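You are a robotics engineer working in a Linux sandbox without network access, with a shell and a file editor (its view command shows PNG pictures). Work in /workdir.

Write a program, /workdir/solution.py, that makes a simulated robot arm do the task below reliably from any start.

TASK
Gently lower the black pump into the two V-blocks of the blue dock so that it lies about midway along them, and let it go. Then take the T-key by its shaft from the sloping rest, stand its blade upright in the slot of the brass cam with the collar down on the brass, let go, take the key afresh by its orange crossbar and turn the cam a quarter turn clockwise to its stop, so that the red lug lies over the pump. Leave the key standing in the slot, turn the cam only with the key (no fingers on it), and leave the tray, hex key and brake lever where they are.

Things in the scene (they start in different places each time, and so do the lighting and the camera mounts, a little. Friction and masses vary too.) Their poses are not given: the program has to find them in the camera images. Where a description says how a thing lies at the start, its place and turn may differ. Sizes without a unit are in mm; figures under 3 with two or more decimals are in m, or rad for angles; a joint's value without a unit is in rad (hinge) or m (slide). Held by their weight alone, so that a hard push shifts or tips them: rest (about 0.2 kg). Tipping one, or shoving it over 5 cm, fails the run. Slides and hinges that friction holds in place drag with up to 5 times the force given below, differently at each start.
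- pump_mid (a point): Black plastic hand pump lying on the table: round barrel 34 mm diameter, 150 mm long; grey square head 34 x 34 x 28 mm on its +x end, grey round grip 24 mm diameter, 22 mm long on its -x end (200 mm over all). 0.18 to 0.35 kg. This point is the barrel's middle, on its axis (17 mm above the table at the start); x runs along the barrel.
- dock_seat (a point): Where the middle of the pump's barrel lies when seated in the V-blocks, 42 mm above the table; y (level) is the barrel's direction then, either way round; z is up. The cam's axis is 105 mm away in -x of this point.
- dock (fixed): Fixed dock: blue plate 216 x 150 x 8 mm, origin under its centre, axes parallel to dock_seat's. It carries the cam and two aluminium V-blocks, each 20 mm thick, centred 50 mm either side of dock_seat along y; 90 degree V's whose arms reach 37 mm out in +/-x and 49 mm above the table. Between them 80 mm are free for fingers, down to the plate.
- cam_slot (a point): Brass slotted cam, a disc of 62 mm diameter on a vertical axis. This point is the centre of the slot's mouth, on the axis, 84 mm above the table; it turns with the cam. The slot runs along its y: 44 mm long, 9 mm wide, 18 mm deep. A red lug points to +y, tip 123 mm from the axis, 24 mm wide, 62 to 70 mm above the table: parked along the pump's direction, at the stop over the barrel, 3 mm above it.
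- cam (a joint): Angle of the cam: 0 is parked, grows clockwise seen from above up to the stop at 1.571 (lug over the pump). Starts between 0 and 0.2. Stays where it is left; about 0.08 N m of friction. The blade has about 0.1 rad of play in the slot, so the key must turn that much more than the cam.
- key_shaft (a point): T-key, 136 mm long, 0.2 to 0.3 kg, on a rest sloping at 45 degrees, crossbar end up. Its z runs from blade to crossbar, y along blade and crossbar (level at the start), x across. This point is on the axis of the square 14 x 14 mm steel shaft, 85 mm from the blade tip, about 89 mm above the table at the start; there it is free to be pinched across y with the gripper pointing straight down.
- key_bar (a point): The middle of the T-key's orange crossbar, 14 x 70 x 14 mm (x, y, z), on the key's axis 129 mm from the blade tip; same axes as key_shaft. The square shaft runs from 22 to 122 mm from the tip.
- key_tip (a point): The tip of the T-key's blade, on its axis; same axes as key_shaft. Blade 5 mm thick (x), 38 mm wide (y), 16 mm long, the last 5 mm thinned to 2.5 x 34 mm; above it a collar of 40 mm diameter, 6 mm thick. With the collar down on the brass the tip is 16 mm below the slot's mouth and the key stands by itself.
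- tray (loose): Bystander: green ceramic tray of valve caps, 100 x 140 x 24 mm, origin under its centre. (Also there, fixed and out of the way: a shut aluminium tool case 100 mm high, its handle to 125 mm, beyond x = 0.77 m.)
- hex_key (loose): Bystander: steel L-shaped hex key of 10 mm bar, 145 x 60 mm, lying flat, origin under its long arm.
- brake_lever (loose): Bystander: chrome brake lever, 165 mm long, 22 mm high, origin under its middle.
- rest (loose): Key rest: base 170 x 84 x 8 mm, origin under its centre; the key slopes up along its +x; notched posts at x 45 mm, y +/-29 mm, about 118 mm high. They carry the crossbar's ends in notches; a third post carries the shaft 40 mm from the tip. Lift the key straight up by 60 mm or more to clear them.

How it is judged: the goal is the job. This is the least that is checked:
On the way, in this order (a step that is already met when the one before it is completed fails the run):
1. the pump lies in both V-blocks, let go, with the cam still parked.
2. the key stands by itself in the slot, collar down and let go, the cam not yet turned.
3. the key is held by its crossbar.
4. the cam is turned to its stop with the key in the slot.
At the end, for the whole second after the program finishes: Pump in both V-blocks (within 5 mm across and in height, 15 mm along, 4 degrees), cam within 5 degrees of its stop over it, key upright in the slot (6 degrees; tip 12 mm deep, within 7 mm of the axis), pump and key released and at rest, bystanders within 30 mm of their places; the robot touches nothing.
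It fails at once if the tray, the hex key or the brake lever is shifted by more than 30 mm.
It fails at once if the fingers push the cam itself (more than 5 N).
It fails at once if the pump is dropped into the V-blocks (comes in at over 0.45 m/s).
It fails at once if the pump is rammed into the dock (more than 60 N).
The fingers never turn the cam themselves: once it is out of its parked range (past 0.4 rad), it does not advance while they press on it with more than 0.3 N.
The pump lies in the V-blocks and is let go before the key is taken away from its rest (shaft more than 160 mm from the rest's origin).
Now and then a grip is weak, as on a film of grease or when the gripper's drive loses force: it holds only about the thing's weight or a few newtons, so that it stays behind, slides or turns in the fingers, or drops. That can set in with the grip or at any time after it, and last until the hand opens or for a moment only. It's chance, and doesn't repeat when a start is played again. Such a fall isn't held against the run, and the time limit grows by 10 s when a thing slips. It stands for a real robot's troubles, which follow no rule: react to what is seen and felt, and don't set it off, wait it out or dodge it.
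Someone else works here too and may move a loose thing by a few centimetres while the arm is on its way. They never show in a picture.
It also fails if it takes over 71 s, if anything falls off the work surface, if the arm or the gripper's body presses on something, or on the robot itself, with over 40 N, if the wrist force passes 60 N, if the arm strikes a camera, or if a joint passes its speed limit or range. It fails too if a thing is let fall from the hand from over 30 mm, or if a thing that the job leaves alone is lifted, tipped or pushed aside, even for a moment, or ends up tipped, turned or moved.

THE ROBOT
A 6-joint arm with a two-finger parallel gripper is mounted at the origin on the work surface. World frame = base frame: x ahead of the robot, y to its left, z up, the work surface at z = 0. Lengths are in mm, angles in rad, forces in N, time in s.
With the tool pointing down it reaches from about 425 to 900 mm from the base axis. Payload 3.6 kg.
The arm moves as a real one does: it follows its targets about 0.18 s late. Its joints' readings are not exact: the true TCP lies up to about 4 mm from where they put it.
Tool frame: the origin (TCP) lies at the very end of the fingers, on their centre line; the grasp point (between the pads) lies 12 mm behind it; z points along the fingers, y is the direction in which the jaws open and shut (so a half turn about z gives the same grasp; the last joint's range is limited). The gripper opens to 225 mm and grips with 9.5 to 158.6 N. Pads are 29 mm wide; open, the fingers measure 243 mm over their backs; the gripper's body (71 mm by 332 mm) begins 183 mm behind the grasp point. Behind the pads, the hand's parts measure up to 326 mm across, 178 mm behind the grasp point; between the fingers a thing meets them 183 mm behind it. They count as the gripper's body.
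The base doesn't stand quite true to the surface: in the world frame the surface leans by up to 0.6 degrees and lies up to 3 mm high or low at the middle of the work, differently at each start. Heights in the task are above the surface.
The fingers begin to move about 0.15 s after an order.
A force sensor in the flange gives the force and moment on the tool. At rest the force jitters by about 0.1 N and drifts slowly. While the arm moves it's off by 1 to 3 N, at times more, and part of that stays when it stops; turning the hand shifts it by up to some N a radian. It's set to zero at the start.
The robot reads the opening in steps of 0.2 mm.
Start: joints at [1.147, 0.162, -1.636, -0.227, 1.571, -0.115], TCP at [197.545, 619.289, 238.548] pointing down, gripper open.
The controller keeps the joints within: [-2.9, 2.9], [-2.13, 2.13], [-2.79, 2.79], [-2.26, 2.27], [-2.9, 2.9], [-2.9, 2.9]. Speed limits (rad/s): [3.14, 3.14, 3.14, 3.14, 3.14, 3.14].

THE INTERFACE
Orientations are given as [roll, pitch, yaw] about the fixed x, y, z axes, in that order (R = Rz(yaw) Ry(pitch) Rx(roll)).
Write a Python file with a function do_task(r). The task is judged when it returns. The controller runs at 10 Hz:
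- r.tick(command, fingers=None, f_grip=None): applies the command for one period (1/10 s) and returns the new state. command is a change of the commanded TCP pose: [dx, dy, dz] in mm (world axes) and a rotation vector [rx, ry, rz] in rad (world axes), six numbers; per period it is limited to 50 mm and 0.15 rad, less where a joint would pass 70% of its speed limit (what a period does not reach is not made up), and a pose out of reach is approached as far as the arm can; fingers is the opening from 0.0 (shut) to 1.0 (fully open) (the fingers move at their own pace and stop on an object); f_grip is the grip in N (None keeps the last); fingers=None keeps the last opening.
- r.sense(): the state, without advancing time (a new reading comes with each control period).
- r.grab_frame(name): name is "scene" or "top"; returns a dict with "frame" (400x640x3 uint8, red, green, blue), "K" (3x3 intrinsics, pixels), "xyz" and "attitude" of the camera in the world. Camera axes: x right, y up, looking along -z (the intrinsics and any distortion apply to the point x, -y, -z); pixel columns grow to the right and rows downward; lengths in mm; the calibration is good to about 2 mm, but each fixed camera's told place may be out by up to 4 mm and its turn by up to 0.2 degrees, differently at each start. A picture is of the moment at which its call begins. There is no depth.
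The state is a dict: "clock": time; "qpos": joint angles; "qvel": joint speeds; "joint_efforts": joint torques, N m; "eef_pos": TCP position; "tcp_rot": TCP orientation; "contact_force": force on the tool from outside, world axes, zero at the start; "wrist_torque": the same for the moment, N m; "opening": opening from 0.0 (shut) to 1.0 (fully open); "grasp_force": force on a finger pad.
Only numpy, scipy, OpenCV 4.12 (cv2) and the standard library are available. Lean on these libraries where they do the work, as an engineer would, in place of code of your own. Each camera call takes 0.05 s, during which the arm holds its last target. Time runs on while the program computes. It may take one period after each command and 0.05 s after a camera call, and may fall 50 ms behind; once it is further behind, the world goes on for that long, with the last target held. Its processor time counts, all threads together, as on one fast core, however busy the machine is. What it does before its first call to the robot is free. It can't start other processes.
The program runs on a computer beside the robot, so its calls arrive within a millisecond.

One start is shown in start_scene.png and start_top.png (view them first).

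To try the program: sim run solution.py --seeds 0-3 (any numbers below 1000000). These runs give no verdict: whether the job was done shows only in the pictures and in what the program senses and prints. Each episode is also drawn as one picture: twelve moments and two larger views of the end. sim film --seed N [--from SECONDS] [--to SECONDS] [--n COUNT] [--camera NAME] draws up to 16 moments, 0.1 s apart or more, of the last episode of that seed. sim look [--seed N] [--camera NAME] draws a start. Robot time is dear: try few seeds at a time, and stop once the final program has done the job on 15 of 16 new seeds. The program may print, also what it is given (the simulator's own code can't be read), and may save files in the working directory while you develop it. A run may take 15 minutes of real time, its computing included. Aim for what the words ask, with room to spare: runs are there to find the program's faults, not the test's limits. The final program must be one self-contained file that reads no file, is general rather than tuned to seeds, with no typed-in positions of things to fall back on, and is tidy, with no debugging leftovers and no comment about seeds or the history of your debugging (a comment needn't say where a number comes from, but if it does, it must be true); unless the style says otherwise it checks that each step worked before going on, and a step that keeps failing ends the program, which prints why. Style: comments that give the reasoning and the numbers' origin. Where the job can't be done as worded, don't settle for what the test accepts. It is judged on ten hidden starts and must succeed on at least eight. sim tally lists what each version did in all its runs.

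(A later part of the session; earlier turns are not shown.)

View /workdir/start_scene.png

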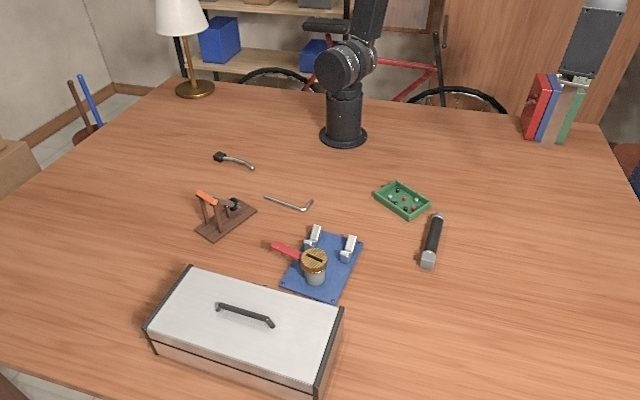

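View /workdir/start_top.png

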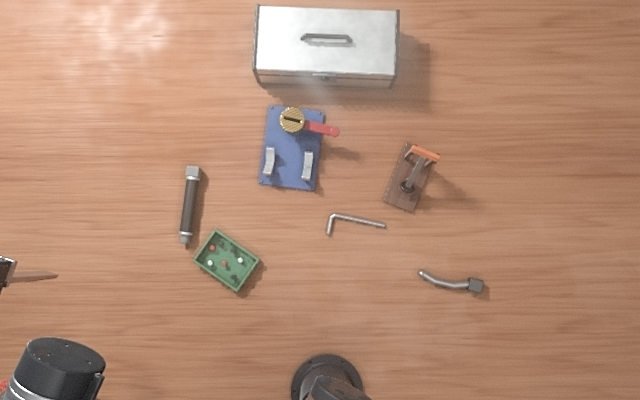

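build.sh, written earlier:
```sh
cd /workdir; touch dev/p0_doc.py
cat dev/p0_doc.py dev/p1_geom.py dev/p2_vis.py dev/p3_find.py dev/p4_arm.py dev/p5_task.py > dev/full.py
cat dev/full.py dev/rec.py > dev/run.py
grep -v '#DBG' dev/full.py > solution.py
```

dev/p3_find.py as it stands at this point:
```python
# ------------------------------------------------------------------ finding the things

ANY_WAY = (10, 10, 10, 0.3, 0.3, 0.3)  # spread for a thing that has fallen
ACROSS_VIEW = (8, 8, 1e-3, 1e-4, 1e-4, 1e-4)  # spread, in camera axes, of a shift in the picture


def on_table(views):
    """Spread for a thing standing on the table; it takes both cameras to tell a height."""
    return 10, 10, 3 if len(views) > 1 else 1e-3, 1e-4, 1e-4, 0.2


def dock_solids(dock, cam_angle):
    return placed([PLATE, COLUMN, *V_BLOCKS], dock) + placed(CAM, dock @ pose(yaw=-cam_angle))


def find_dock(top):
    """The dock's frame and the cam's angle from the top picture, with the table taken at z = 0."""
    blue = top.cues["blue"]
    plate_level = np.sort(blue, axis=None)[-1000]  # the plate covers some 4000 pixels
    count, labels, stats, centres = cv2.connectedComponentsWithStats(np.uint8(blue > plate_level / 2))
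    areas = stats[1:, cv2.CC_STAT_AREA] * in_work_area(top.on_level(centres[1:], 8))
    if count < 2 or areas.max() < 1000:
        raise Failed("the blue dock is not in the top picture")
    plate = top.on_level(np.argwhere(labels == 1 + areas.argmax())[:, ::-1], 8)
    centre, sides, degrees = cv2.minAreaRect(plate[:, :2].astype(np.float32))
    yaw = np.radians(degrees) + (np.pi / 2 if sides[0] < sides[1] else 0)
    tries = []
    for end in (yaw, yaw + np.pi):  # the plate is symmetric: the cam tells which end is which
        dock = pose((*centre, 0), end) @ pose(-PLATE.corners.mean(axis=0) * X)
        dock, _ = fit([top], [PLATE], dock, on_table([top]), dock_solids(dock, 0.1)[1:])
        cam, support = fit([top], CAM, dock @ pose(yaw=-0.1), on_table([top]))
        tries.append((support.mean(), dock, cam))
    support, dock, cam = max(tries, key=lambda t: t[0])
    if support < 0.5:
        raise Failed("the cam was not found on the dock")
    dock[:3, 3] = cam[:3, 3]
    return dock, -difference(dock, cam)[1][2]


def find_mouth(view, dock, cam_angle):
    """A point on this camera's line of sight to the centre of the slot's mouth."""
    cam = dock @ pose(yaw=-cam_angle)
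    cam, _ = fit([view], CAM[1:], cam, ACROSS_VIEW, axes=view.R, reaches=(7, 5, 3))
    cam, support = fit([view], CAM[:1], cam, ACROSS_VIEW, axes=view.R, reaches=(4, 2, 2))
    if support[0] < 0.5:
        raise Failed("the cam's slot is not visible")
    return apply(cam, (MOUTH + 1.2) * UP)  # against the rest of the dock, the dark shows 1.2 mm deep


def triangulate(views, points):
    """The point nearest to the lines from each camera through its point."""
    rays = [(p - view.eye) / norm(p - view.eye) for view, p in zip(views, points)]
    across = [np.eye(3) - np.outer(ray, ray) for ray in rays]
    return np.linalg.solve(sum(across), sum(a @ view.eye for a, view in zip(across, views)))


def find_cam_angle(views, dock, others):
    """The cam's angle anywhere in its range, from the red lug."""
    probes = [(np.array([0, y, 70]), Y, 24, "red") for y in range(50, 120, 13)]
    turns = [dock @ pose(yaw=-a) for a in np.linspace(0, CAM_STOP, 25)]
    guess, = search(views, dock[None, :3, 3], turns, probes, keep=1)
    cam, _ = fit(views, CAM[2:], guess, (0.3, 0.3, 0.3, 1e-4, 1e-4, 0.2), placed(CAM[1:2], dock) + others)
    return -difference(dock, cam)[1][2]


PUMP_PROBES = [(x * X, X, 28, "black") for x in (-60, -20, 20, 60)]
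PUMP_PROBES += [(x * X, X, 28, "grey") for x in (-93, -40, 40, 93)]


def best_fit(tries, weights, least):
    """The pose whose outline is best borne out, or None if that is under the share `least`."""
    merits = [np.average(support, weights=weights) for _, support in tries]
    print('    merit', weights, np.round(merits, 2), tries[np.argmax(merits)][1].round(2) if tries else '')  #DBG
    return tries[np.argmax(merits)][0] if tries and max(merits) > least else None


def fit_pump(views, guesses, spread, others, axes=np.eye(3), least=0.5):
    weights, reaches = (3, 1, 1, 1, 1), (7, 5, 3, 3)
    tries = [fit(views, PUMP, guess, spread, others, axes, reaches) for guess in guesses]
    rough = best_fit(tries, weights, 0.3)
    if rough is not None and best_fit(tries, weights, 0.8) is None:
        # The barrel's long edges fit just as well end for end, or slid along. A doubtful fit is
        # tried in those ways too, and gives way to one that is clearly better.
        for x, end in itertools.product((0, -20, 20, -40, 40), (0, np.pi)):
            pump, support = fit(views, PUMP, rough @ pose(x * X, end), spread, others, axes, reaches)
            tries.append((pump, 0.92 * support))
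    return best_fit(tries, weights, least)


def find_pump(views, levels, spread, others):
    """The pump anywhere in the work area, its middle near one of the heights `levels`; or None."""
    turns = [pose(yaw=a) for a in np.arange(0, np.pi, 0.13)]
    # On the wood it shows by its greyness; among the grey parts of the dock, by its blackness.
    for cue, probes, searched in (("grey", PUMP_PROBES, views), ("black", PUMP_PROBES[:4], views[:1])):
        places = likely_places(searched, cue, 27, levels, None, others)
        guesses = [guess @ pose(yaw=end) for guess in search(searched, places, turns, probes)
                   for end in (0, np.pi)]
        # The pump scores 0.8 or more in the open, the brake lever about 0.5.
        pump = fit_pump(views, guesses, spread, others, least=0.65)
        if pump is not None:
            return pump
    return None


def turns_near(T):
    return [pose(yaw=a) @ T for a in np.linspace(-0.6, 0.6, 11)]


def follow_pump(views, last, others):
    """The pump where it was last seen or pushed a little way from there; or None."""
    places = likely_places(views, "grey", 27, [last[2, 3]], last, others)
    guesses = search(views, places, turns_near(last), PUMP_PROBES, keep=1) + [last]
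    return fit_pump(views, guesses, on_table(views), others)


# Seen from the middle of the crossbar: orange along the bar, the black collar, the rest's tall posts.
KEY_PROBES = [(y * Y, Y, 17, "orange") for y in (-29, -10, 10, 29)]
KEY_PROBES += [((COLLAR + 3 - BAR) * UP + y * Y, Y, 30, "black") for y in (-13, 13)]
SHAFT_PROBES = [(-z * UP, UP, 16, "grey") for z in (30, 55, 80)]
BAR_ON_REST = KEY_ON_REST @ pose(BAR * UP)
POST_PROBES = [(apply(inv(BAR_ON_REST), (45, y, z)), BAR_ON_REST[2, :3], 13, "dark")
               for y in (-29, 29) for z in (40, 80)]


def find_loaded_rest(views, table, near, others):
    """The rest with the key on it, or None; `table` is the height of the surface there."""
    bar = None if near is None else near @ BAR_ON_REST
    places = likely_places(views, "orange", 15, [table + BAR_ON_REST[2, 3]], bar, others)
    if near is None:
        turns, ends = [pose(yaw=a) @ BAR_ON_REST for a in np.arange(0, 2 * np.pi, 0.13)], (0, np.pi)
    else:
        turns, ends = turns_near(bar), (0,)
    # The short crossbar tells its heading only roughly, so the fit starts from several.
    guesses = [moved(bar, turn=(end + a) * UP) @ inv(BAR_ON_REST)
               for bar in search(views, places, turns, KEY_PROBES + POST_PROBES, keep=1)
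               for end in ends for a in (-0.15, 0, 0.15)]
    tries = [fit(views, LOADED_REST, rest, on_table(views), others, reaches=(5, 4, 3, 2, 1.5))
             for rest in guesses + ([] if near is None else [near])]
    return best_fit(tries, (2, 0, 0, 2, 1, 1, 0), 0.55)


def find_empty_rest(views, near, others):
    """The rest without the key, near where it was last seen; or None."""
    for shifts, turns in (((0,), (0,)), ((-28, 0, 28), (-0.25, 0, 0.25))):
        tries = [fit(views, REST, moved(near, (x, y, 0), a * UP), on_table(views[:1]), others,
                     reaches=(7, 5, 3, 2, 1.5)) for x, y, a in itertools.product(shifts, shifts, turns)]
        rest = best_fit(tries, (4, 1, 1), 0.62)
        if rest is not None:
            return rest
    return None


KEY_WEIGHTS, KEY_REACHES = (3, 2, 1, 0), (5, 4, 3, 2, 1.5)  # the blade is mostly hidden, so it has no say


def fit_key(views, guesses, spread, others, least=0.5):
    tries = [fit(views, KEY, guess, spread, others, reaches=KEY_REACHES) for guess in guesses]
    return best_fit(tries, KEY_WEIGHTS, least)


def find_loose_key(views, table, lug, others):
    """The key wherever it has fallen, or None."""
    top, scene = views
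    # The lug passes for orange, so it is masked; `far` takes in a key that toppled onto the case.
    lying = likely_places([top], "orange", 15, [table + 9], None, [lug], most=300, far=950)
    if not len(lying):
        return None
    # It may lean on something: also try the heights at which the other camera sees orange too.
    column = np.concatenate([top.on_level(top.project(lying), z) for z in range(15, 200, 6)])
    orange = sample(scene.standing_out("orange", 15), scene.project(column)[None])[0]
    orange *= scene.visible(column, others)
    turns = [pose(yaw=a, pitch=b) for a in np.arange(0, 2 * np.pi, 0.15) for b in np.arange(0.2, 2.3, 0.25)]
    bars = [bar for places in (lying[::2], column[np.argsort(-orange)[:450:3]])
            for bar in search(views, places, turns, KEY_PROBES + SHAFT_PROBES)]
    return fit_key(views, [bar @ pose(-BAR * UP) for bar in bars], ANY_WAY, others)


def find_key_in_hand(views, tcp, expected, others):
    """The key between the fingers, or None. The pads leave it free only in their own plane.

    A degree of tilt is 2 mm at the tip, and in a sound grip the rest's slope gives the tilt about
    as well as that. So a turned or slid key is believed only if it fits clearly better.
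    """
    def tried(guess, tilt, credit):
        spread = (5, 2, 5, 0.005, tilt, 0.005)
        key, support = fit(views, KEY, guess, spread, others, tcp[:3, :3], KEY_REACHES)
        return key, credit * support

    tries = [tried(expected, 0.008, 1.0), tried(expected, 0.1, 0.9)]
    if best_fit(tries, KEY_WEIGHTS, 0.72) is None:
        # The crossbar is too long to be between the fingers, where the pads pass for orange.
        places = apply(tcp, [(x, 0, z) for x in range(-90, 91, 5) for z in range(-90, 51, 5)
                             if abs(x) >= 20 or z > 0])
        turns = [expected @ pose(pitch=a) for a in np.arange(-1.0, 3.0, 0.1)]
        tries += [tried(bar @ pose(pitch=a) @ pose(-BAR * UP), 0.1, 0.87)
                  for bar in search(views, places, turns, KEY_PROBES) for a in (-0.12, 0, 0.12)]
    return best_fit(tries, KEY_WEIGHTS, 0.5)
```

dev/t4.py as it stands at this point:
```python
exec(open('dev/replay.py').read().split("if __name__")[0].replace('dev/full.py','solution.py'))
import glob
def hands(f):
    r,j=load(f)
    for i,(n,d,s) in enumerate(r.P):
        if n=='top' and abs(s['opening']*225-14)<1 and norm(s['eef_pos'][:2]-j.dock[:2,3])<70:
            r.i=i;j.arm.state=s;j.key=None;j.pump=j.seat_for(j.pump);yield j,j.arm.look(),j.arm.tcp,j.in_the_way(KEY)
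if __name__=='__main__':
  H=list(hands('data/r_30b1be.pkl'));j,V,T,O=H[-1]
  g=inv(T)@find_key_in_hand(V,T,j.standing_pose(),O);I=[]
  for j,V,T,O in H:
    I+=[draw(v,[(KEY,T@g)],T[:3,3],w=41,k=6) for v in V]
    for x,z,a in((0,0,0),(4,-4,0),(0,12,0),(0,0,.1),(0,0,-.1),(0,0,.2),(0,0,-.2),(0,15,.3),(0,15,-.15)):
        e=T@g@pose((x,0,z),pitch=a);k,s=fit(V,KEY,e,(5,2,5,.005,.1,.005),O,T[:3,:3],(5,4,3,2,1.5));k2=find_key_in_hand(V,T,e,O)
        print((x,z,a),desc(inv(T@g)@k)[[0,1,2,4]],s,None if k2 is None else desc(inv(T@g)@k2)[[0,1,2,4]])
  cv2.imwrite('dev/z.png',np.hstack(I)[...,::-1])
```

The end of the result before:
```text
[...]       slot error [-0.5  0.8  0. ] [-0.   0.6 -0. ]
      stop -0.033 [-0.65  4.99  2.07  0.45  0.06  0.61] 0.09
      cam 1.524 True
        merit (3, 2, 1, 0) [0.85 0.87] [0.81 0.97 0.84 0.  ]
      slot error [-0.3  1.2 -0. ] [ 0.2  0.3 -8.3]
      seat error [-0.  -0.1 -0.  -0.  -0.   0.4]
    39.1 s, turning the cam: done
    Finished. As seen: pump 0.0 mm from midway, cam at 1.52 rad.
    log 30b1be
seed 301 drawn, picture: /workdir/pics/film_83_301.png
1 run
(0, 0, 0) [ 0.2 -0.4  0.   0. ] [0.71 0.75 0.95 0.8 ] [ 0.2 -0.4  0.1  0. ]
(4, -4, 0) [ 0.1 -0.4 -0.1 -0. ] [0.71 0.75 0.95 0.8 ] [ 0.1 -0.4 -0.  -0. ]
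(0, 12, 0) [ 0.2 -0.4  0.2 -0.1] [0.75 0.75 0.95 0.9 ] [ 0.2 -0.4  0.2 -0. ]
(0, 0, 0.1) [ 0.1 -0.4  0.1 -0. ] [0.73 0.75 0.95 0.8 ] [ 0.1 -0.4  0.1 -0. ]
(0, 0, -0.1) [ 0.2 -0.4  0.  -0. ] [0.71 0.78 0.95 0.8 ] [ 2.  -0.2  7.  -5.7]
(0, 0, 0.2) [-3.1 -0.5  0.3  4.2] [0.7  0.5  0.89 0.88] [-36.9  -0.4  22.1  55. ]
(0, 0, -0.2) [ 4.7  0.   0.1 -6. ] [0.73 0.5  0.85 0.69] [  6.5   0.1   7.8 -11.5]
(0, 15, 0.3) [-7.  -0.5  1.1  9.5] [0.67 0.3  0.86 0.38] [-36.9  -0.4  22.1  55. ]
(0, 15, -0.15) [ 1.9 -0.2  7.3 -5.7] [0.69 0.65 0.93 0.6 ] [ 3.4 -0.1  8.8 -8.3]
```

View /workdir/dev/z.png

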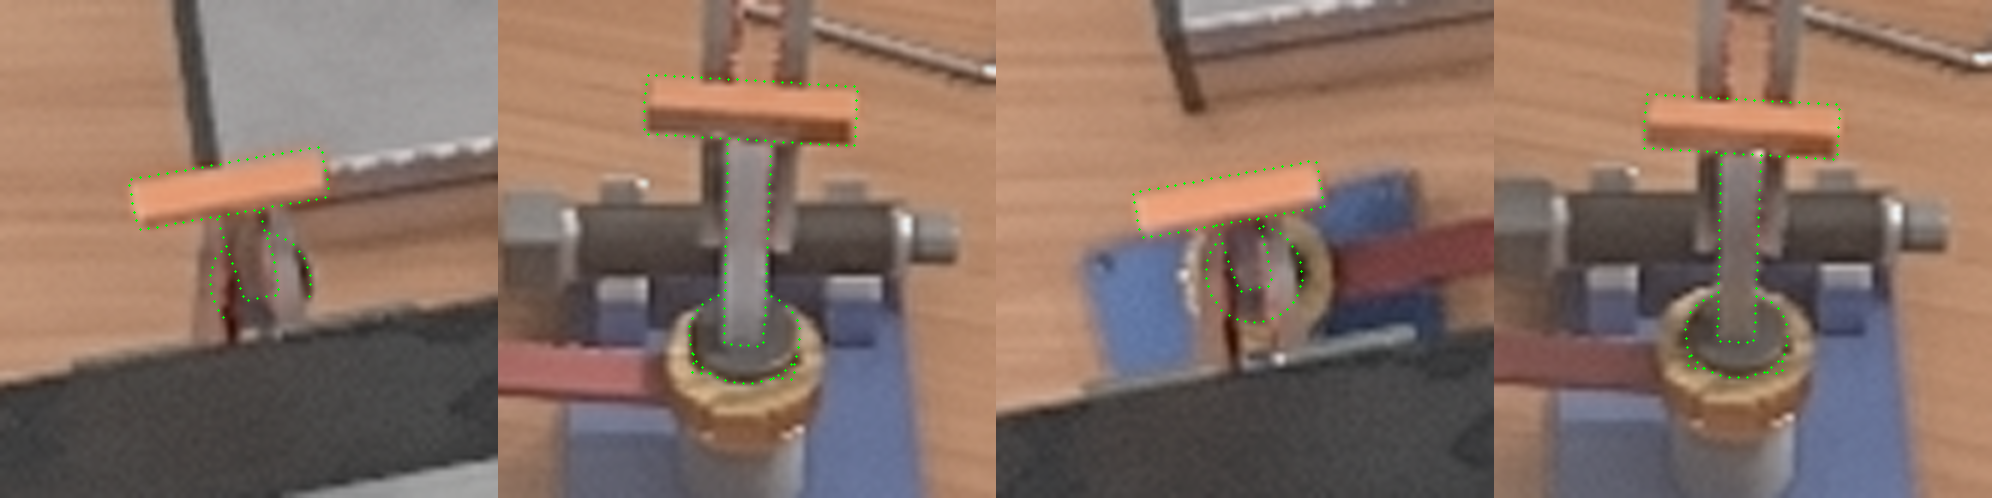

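```bash
cd /workdir; python3 - <<'E'
s=open('dev/p3_find.py').read()
s=s[:s.index("    def tried(guess, tilt, credit)")]+'''    def tried(guess, tilt=0.1, credit=0.95):
        spread = (5, 2, 5, 0.005, tilt, 0.005)
        key, support = fit(views, KEY, guess, spread, others, tcp[:3, :3], KEY_REACHES)
        return key, credit * support

    def swung(tries):
        """The crossbar is the easier end to find; the collar is sought by swinging about it."""
        bar = best_fit(tries, (3, 1, 1, 0), -1) @ pose(BAR * UP)
        return [tried(bar @ pose(pitch=a) @ pose(-BAR * UP)) for a in (-0.3, -0.18, -0.06, 0.06, 0.18, 0.3)]

    tries = [tried(expected, 0.008, 1.0), tried(expected)]
    tries += swung(tries)
    if best_fit(tries, KEY_WEIGHTS, 0.7) is None:
        # The crossbar is too long to be between the fingers, where the pads pass for orange.
        places = apply(tcp, [(x, 0, z) for x in range(-90, 91, 5) for z in range(-90, 51, 5)
                             if abs(x) >= 20 or z > 0])
        turns = [expected @ pose(pitch=a) for a in np.arange(-1.0, 3.0, 0.1)]
        grip = apply(tcp, -10 * UP)
        for bar in search(views, places, turns, KEY_PROBES, keep=5):
            # The shaft runs from the crossbar to the pads.
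            x, _, z = (bar[:3, 3] - grip) @ bar[:3, :3]
            tries.append(tried(bar @ pose(pitch=np.arctan2(x, z)) @ pose(-BAR * UP)))
        tries += swung(tries)
    return best_fit(tries, KEY_WEIGHTS, 0.58)


'''
open('dev/p3_find.py','w').write(s)
E
sh dev/build.sh; cat > dev/t5.py <<'E'
exec(open('dev/t4.py').read().split("if __name__=='__main__':")[0])
for f in sorted(glob.glob('data/r_*.pkl'))[int(sys.argv[1])::4]:
    H=list(hands(f))
    if len(H)<2: continue
    j,V,T,O=H[-1];g=inv(T)@find_key_in_hand(V,T,j.standing_pose(),O)
    for j,V,T,O in H[-2:]:
        out=[];tt=[]
        for x,z,a in((0,0,0),(4,-4,0),(0,12,0),(0,25,0),(0,0,.1),(0,0,-.1),(0,0,.2),(0,0,-.2),(0,15,.3),(0,15,-.15),(0,20,-.6)):
            t=time.time();k=find_key_in_hand(V,T,T@g@pose((x,0,z),pitch=a),O);tt.append(time.time()-t)
            out.append(-1 if k is None else norm(apply(k,TIP*UP)-apply(T@g,TIP*UP)))
        print(f[7:13],np.round(out,1),np.round([min(tt),max(tt)],2))
E
for i in 0 1 2 3; do OMP_NUM_THREADS=1 python3 dev/t5.py $i > dev/o$i.txt & done; wait; cat dev/o?.txt
```

```text
002d73 [0.1 0.1 0.3 0.5 0.5 0.5 0.5 0.6 0.4 1.1 0.7] [0.29 0.77]
002d73 [0.2 0.2 0.2 0.1 0.2 0.1 0.1 0.3 0.3 0.2 0.1] [0.28 0.75]
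477471 [0.4 0.6 0.2 0.4 0.4 2.2 0.2 1.2 1.3 0.5 0.8] [0.26 0.77]
477471 [0.1 0.1 0.4 0.6 0.2 0.2 0.3 0.3 0.  0.3 0.1] [0.25 0.7 ]
6d4816 [0.6 0.7 0.8 0.8 0.8 0.9 0.7 0.7 0.8 0.8 0.8] [0.25 0.71]
6d4816 [ 0.   0.   0.3  0.2  0.   0.1  0.1  0.   0.3 21.   0.2] [0.26 0.72]
a47ad8 [1.3 1.  1.7 2.2 1.4 1.4 1.4 1.3 1.7 1.3 1.6] [0.25 0.72]
a47ad8 [0.4 0.1 1.  1.6 0.5 0.8 0.5 0.6 0.5 1.5 0.6] [0.25 0.67]
01cfbd [1.4 1.4 1.6 1.8 1.6 1.5 1.5 1.7 1.8 1.5 1.6] [0.29 0.82]
01cfbd [0.4 0.3 0.5 0.4 0.4 0.8 0.5 0.8 0.4 1.3 0.4] [0.27 0.75]
47aa24 [1.  1.  1.1 1.5 0.8 0.8 0.8 0.9 1.  1.1 1.1] [0.27 0.72]
47aa24 [0.3 0.3 0.5 0.9 0.9 1.  1.  1.1 1.2 1.4 8. ] [0.26 0.74]
7a6250 [0.6 0.6 0.2 0.4 0.4 0.3 0.5 0.4 0.4 0.3 0.4] [0.26 0.7 ]
7a6250 [0.1 0.1 0.4 0.2 0.1 0.1 0.2 0.2 0.6 0.2 0.1] [0.25 0.7 ]
ac59ca [0.2 0.2 0.7 0.5 0.3 0.2 0.4 0.3 0.3 0.2 0.3] [0.25 0.74]
ac59ca [0.1 0.1 0.4 1.  0.2 0.2 0.2 0.5 0.4 0.3 0.4] [0.25 0.68]
0575c4 [0.6 0.7 0.4 1.7 1.6 1.7 1.9 1.6 1.7 1.6 1.7] [0.46 1.24]
0575c4 [0.1 0.1 0.5 1.1 0.6 0.9 0.8 0.6 1.4 0.9 0.8] [0.26 0.79]
5362ad [0.9 0.8 1.1 0.8 0.6 0.6 0.7 0.7 0.8 0.7 0.8] [0.24 0.7 ]
5362ad [0.2 0.2 0.4 0.5 0.4 0.6 0.5 0.5 0.4 0.6 0.5] [0.25 0.67]
88ba6d [1.3 1.4 1.  1.2 1.3 1.1 1.5 1.4 1.2 1.5 1.2] [0.25 0.74]
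88ba6d [0.2 0.2 0.7 0.2 0.2 0.2 0.2 0.3 0.2 0.4 0.2] [0.25 0.69]
db21c0 [0.7 0.6 1.  0.8 0.7 0.8 0.6 0.6 0.6 0.9 0.6] [0.25 0.69]
db21c0 [0.2 0.2 0.4 0.9 0.2 0.3 0.2 0.2 1.6 0.2 0.2] [0.24 0.66]
30b1be [0.5 0.5 0.6 0.5 0.5 0.5 0.5 0.6 0.5 0.5 0.5] [0.28 0.72]
30b1be [0.2 0.1 0.2 0.3 0.3 0.5 0.5 0.4 0.5 0.2 0.4] [0.26 0.99]
9c1415 [0.4 0.4 0.6 0.6 0.6 0.6 0.5 0.7 1.2 0.8 0.6] [0.26 0.37]
9c1415 [0.1 0.1 0.3 0.4 0.4 0.2 0.3 0.2 0.2 0.5 0.3] [0.25 0.69]
e1cce2 [0.4 0.6 0.2 0.5 0.6 0.4 0.5 0.4 0.7 0.5 0.5] [0.25 0.66]
e1cce2 [0.1 0.3 0.5 0.7 0.5 0.3 0.4 0.5 0.5 0.9 0.1] [0.25 0.7 ]
```

```bash
cd /workdir; (cat dev/run.py dev/inject.py; echo "PLAN={'e1cce2':(14,29,2,4,3)}") > dev/inj.py; sim run dev/inj.py --seeds 11 | grep -v -e 'merit (3' -e 'merit (2' -e error -e mouth| cut -c1-170; awk 'length>110{print FNR}' solution.py; md5sum solution.py; sim run solution.py --seeds 400-403
```

```text
seed 11: ran (65.75 s, 1.45 s of it while the program computed)
  peaks (forces smoothed over 0.04 s; joint_speed as a share of its limit): {'wrist_N': 9.55, 'joint_speed': 0.47}
  printed:
      fingers [(array([-2.3, -1.5, -0.3]), array([0.02, 0.84, 0.47, 0.95])), (array([ 0.3, -4.8,  1.3]), array([0.57, 0.97, 0.43, 0.75]))]
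      found [ 579.7 -128.6   -3.1    0.    -0.   163.9] 0.093 [482.  235.7  12.9   0.   -0.  -56.4] [ 422.7 -383.3   -3.5   -0.    -0.   -10.7]
      pump again [ 0.5 -0.2 -0.   0.  -0.  -0.2] 64 [ -0.  -0.  -9. 180.   0.  -0.]
      pump in hand [ 0.3 -0.1  1.2  0.  -1.  -0. ]
      pump touch [ 1.68 -0.47  3.66] 1.0 13.5083
    14.7 s, seating the pump: done
      key again [ 0.   0.9  0.   0.5  0.  -0.5] [ -1.2   0.  -17.  180.  -32.5   0. ]
      INJECT 21.6583 [ 499.89 -280.76  186.02]
    22.4 s, standing the key: it slipped out of the fingers
        merit (4, 1, 1) [0.64] [0.63 0.81 0.54]
      survey 0.101 [ 478.2 -101.5   38.3   -4.3   -0.5 -105.9] [ 676.6 -185.5   15.  -171.4   81.7  179.8] [ 422.8 -383.1   -3.5   -0.    -0.   -10.7]
      key again [ 0.  0.  0. -0.  0.  0.] [  1.8  -0.  -17.  180.  -73.    0. ]
      key in hand [-0.7 -0.8 -2.4 -0.   2.2  0. ] 35.4167
        merit (4, 1, 1) [0.73] [0.79 0.78 0.44]
      rest touch [-1.39  2.22  8.15] -0.23769122583777857 39.0167
      key again [ 0.8  0.5  0.8 -0.3  0.   0.3] [ -1.2   0.  -17.  180.  -32.5   0. ]
      key in hand [-0.3 -0.8  2.9 -0.1 -0.2  0. ] 48.0667
      key touch [-1.76 -0.04  6.97] 0.4 53.725
      key in hand [-0.5 -0.  -0.   0.  -0.1 -0. ] 53.725
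    55.3 s, standing the key: done
      stop -0.04 [-1.37  5.11  2.59  0.88  0.12  0.81] 0.17
      cam 1.601 True
    64.3 s, turning the cam: done
    Finished. As seen: pump 1.4 mm from midway, cam at 1.60 rad.
    log e1cce2
seed 11 drawn, picture: /workdir/pics/film_84_11.png
1 run
8e9a74cd073d74a509017146012a6e26  solution.py
seed 400: ran (43.44 s, 0.84 s of it while the program computed)
  peaks (forces smoothed over 0.04 s; joint_speed as a share of its limit): {'wrist_N': 14.27, 'joint_speed': 0.56}
  printed:
    15.8 s, seating the pump: done
    31.5 s, standing the key: done
    42.0 s, turning the cam: done
    Finished. As seen: pump 2.9 mm from midway, cam at 1.58 rad.
seed 401: ran (42.2 s, 0.45 s of it while the program computed)
  peaks (forces smoothed over 0.04 s; joint_speed as a share of its limit): {'wrist_N': 10.36, 'joint_speed': 0.5}; upsets: ['pump was moved 19 mm at 4.0 s']
  printed:
    16.1 s, seating the pump: done
    31.9 s, standing the key: done
    40.9 s, turning the cam: done
    Finished. As seen: pump 0.7 mm from midway, cam at 1.61 rad.
seed 402: ran (49.88 s, 1.08 s of it while the program computed)
  peaks (forces smoothed over 0.04 s; joint_speed as a share of its limit): {'wrist_N': 10.0, 'joint_speed': 0.49}; upsets: ['pump was moved 20 mm at 4.8 s']
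  printed:
    15.6 s, seating the pump: done
    21.6 s, standing the key: it slipped out of the fingers
    39.4 s, standing the key: done
    48.5 s, turning the cam: done
    Finished. As seen: pump 0.3 mm from midway, cam at 1.58 rad.
seed 403: ran (41.5 s, 0.85 s of it while the program computed)
  peaks (forces smoothed over 0.04 s; joint_speed as a share of its limit): {'wrist_N': 8.21, 'joint_speed': 0.45}; upsets: ['pump was moved 28 mm at 1.4 s']
  printed:
    15.8 s, seating the pump: done
    31.1 s, standing the key: done
    40.1 s, turning the cam: done
    Finished. As seen: pump 0.4 mm from midway, cam at 1.59 rad.
seed 400 drawn, picture: /workdir/pics/film_88_400.png
seed 401 drawn, picture: /workdir/pics/film_88_401.png
seed 402 drawn, picture: /workdir/pics/film_88_402.png
seed 403 drawn, picture: /workdir/pics/film_88_403.png
4 run
```

```bash
cd /workdir; sim run solution.py --seeds 404-409 | grep -v -e ': done' -e drawn
```

```text
seed 404: ran (43.4 s, 0.65 s of it while the program computed)
  peaks (forces smoothed over 0.04 s; joint_speed as a share of its limit): {'wrist_N': 10.43, 'joint_speed': 0.44}; upsets: ['pump was moved 27 mm at 1.7 s']
  printed:
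    Finished. As seen: pump 0.3 mm from midway, cam at 1.57 rad.
seed 405: ran (51.42 s, 0.57 s of it while the program computed)
  peaks (forces smoothed over 0.04 s; joint_speed as a share of its limit): {'wrist_N': 15.03, 'joint_speed': 0.45}
  printed:
    20.5 s, standing the key: it slipped out of the fingers
    Finished. As seen: pump 0.6 mm from midway, cam at 1.59 rad.
seed 406: ran (41.72 s, 0.42 s of it while the program computed)
  peaks (forces smoothed over 0.04 s; joint_speed as a share of its limit): {'wrist_N': 9.56, 'joint_speed': 0.49}
  printed:
    Finished. As seen: pump 0.3 mm from midway, cam at 1.57 rad.
seed 407: ran (42.86 s, 0.71 s of it while the program computed)
  peaks (forces smoothed over 0.04 s; joint_speed as a share of its limit): {'wrist_N': 14.2, 'joint_speed': 0.47}
  printed:
    Finished. As seen: pump 0.5 mm from midway, cam at 1.59 rad.
seed 408: ran (42.7 s, 0.75 s of it while the program computed)
  peaks (forces smoothed over 0.04 s; joint_speed as a share of its limit): {'wrist_N': 10.75, 'joint_speed': 0.46}; upsets: ['pump was moved 26 mm at 5.0 s']
  printed:
    Finished. As seen: pump 5.1 mm from midway, cam at 1.59 rad.
seed 409: ran (41.76 s, 0.56 s of it while the program computed)
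  peaks (forces smoothed over 0.04 s; joint_speed as a share of its limit): {'wrist_N': 14.37, 'joint_speed': 0.52}
  printed:
    Finished. As seen: pump 2.9 mm from midway, cam at 1.60 rad.
6 run
```

```bash
cd /workdir; md5sum solution.py; ls pics | grep -E '_41[0-5]' ; sim run solution.py --seeds 410-415 | grep -v -e ': done' -e drawn; python3 - <<'E'
import cv2,glob,numpy as np
T=[]
for s in range(400,416):
    im=cv2.imread(sorted(glob.glob(f'pics/film_*_{s}.png'))[-1])
    a=cv2.resize(im[:225,:300],(600,450),interpolation=2)[130:330,110:490];b=im[675:,600:][130:330,110:490]
    t=cv2.resize(np.vstack([a,b]),None,fx=1.25,fy=1.25,interpolation=2);cv2.putText(t,str(s),(4,18),0,.6,(0,255,255),2);T.append(t)
cv2.imwrite('dev/z.png',np.vstack([np.hstack(T[k:k+4]) for k in range(0,16,4)]))
E
sim tally | tail -25
```

View /workdir/dev/z.png

```text
8e9a74cd073d74a509017146012a6e26  solution.py
seed 410: ran (42.98 s, 0.88 s of it while the program computed)
  peaks (forces smoothed over 0.04 s; joint_speed as a share of its limit): {'wrist_N': 9.63, 'joint_speed': 0.49}
  printed:
    Finished. As seen: pump 1.0 mm from midway, cam at 1.57 rad.
seed 411: ran (43.35 s, 0.5 s of it while the program computed)
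  peaks (forces smoothed over 0.04 s; joint_speed as a share of its limit): {'wrist_N': 9.09, 'joint_speed': 0.5}; upsets: ['pump was moved 29 mm at 5.2 s']
  printed:
    Finished. As seen: pump 2.6 mm from midway, cam at 1.60 rad.
seed 412: ran (42.4 s, 0.9 s of it while the program computed)
  peaks (forces smoothed over 0.04 s; joint_speed as a share of its limit): {'wrist_N': 10.56, 'joint_speed': 0.48}
  printed:
    Finished. As seen: pump 0.7 mm from midway, cam at 1.57 rad.
seed 413: ran (43.28 s, 0.73 s of it while the program computed)
  peaks (forces smoothed over 0.04 s; joint_speed as a share of its limit): {'wrist_N': 10.51, 'joint_speed': 0.43}; upsets: ['pump was moved 29 mm at 4.8 s']
  printed:
    Finished. As seen: pump 1.1 mm from midway, cam at 1.59 rad.
seed 414: ran (42.67 s, 0.47 s of it while the program computed)
  peaks (forces smoothed over 0.04 s; joint_speed as a share of its limit): {'wrist_N': 13.87, 'joint_speed': 0.43}
  printed:
    Finished. As seen: pump 2.2 mm from midway, cam at 1.60 rad.
seed 415: ran (49.68 s, 0.63 s of it while the program computed)
  peaks (forces smoothed over 0.04 s; joint_speed as a share of its limit): {'wrist_N': 12.63, 'joint_speed': 0.43}
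  printed:
    21.9 s, standing the key: it slipped out of the fingers
    Finished. As seen: pump 1.8 mm from midway, cam at 1.59 rad.
6 run
versions 1-4: 50 runs
version 5, dev/run.py: 4 runs, on seeds 4-7; peak wrist force 36 N, highest fall 0 mm, largest shift of a thing to be left alone 2 mm
version 6, dev/run.py: 4 runs, on seeds 8-11; peak wrist force 12 N, highest fall 4 mm, largest shift of a thing to be left alone 4 mm
version 7, dev/inj.py: 4 runs, on seeds 0-3; peak wrist force 25 N, highest fall 95 mm, largest shift of a thing to be left alone 6 mm
version 8, dev/inj.py: 4 runs, on seeds 0-3; peak wrist force 38 N, highest fall 74 mm, largest shift of a thing to be left alone 7 mm
version 9, dev/inj.py: 3 runs, on seeds 1-3; peak wrist force 15 N, highest fall 49 mm, largest shift of a thing to be left alone 3 mm
version 10, dev/run.py: 3 runs, on seeds 111,122-123; peak wrist force 28 N, highest fall 0 mm, largest shift of a thing to be left alone 4 mm
version 11, solution.py: 5 runs, on seeds 123,200-203; peak wrist force 30 N, highest fall 0 mm, largest shift of a thing to be left alone 3 mm
version 12, solution.py: 4 runs, on seeds 300-303; peak wrist force 10 N, highest fall 4 mm, largest shift of a thing to be left alone 78 mm
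version 13, dev/run.py: 1 runs, on seeds 301; peak wrist force 10 N, highest fall 0 mm, largest shift of a thing to be left alone 3 mm
version 14, dev/run.py: 1 runs, on seeds 301; peak wrist force 10 N, highest fall 0 mm, largest shift of a thing to be left alone 3 mm
version 15, dev/inj.py: 1 runs, on seeds 11; peak wrist force 10 N, highest fall 48 mm, largest shift of a thing to be left alone 4 mm
version 16, solution.py as it stands: 16 runs, on seeds 400-415; peak wrist force 15 N, highest fall 0 mm, largest shift of a thing to be left alone 5 mm
```

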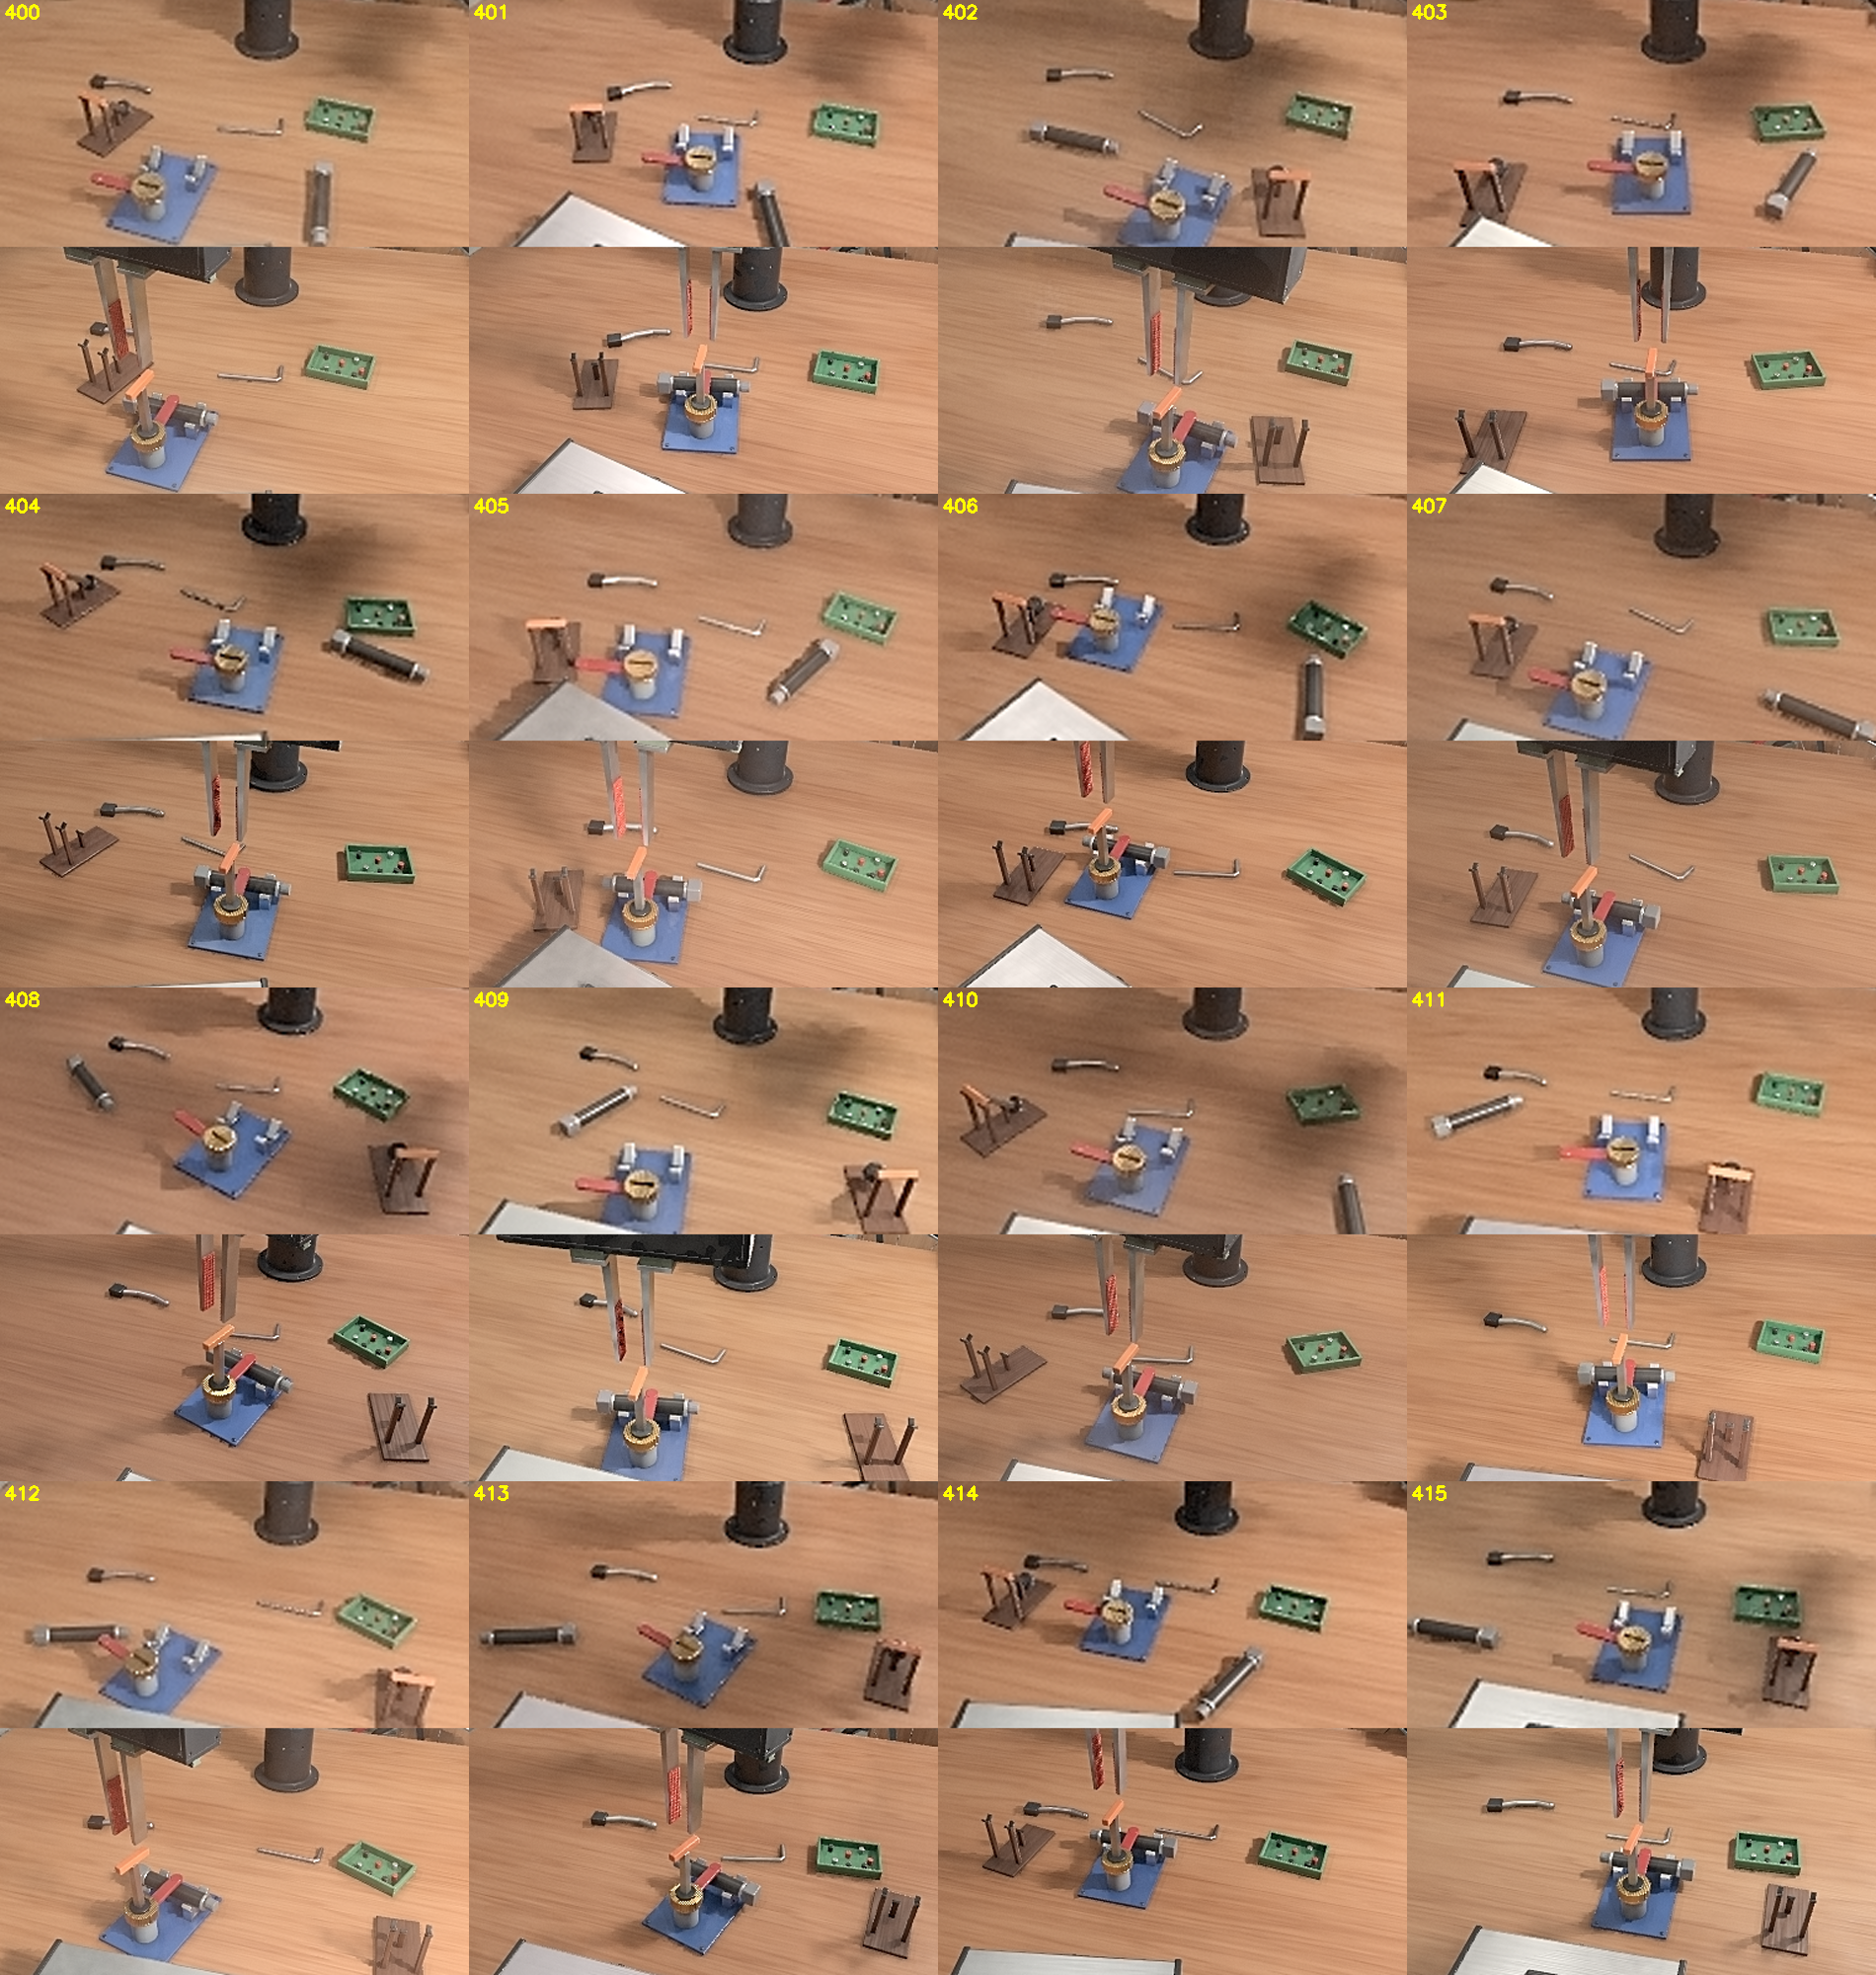

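```bash
cd /workdir && md5sum solution.py && python3 -c "import ast;ast.parse(open('solution.py').read());print('parses')" && sim tally | tail -40
```

```text
8e9a74cd073d74a509017146012a6e26  solution.py
parses
versions 1-4: 50 runs
version 5, dev/run.py: 4 runs, on seeds 4-7; peak wrist force 36 N, highest fall 0 mm, largest shift of a thing to be left alone 2 mm
version 6, dev/run.py: 4 runs, on seeds 8-11; peak wrist force 12 N, highest fall 4 mm, largest shift of a thing to be left alone 4 mm
version 7, dev/inj.py: 4 runs, on seeds 0-3; peak wrist force 25 N, highest fall 95 mm, largest shift of a thing to be left alone 6 mm
version 8, dev/inj.py: 4 runs, on seeds 0-3; peak wrist force 38 N, highest fall 74 mm, largest shift of a thing to be left alone 7 mm
version 9, dev/inj.py: 3 runs, on seeds 1-3; peak wrist force 15 N, highest fall 49 mm, largest shift of a thing to be left alone 3 mm
version 10, dev/run.py: 3 runs, on seeds 111,122-123; peak wrist force 28 N, highest fall 0 mm, largest shift of a thing to be left alone 4 mm
version 11, solution.py: 5 runs, on seeds 123,200-203; peak wrist force 30 N, highest fall 0 mm, largest shift of a thing to be left alone 3 mm
version 12, solution.py: 4 runs, on seeds 300-303; peak wrist force 10 N, highest fall 4 mm, largest shift of a thing to be left alone 78 mm
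version 13, dev/run.py: 1 runs, on seeds 301; peak wrist force 10 N, highest fall 0 mm, largest shift of a thing to be left alone 3 mm
version 14, dev/run.py: 1 runs, on seeds 301; peak wrist force 10 N, highest fall 0 mm, largest shift of a thing to be left alone 3 mm
version 15, dev/inj.py: 1 runs, on seeds 11; peak wrist force 10 N, highest fall 48 mm, largest shift of a thing to be left alone 4 mm
version 16, solution.py as it stands: 16 runs, on seeds 400-415; peak wrist force 15 N, highest fall 0 mm, largest shift of a thing to be left alone 5 mm
```

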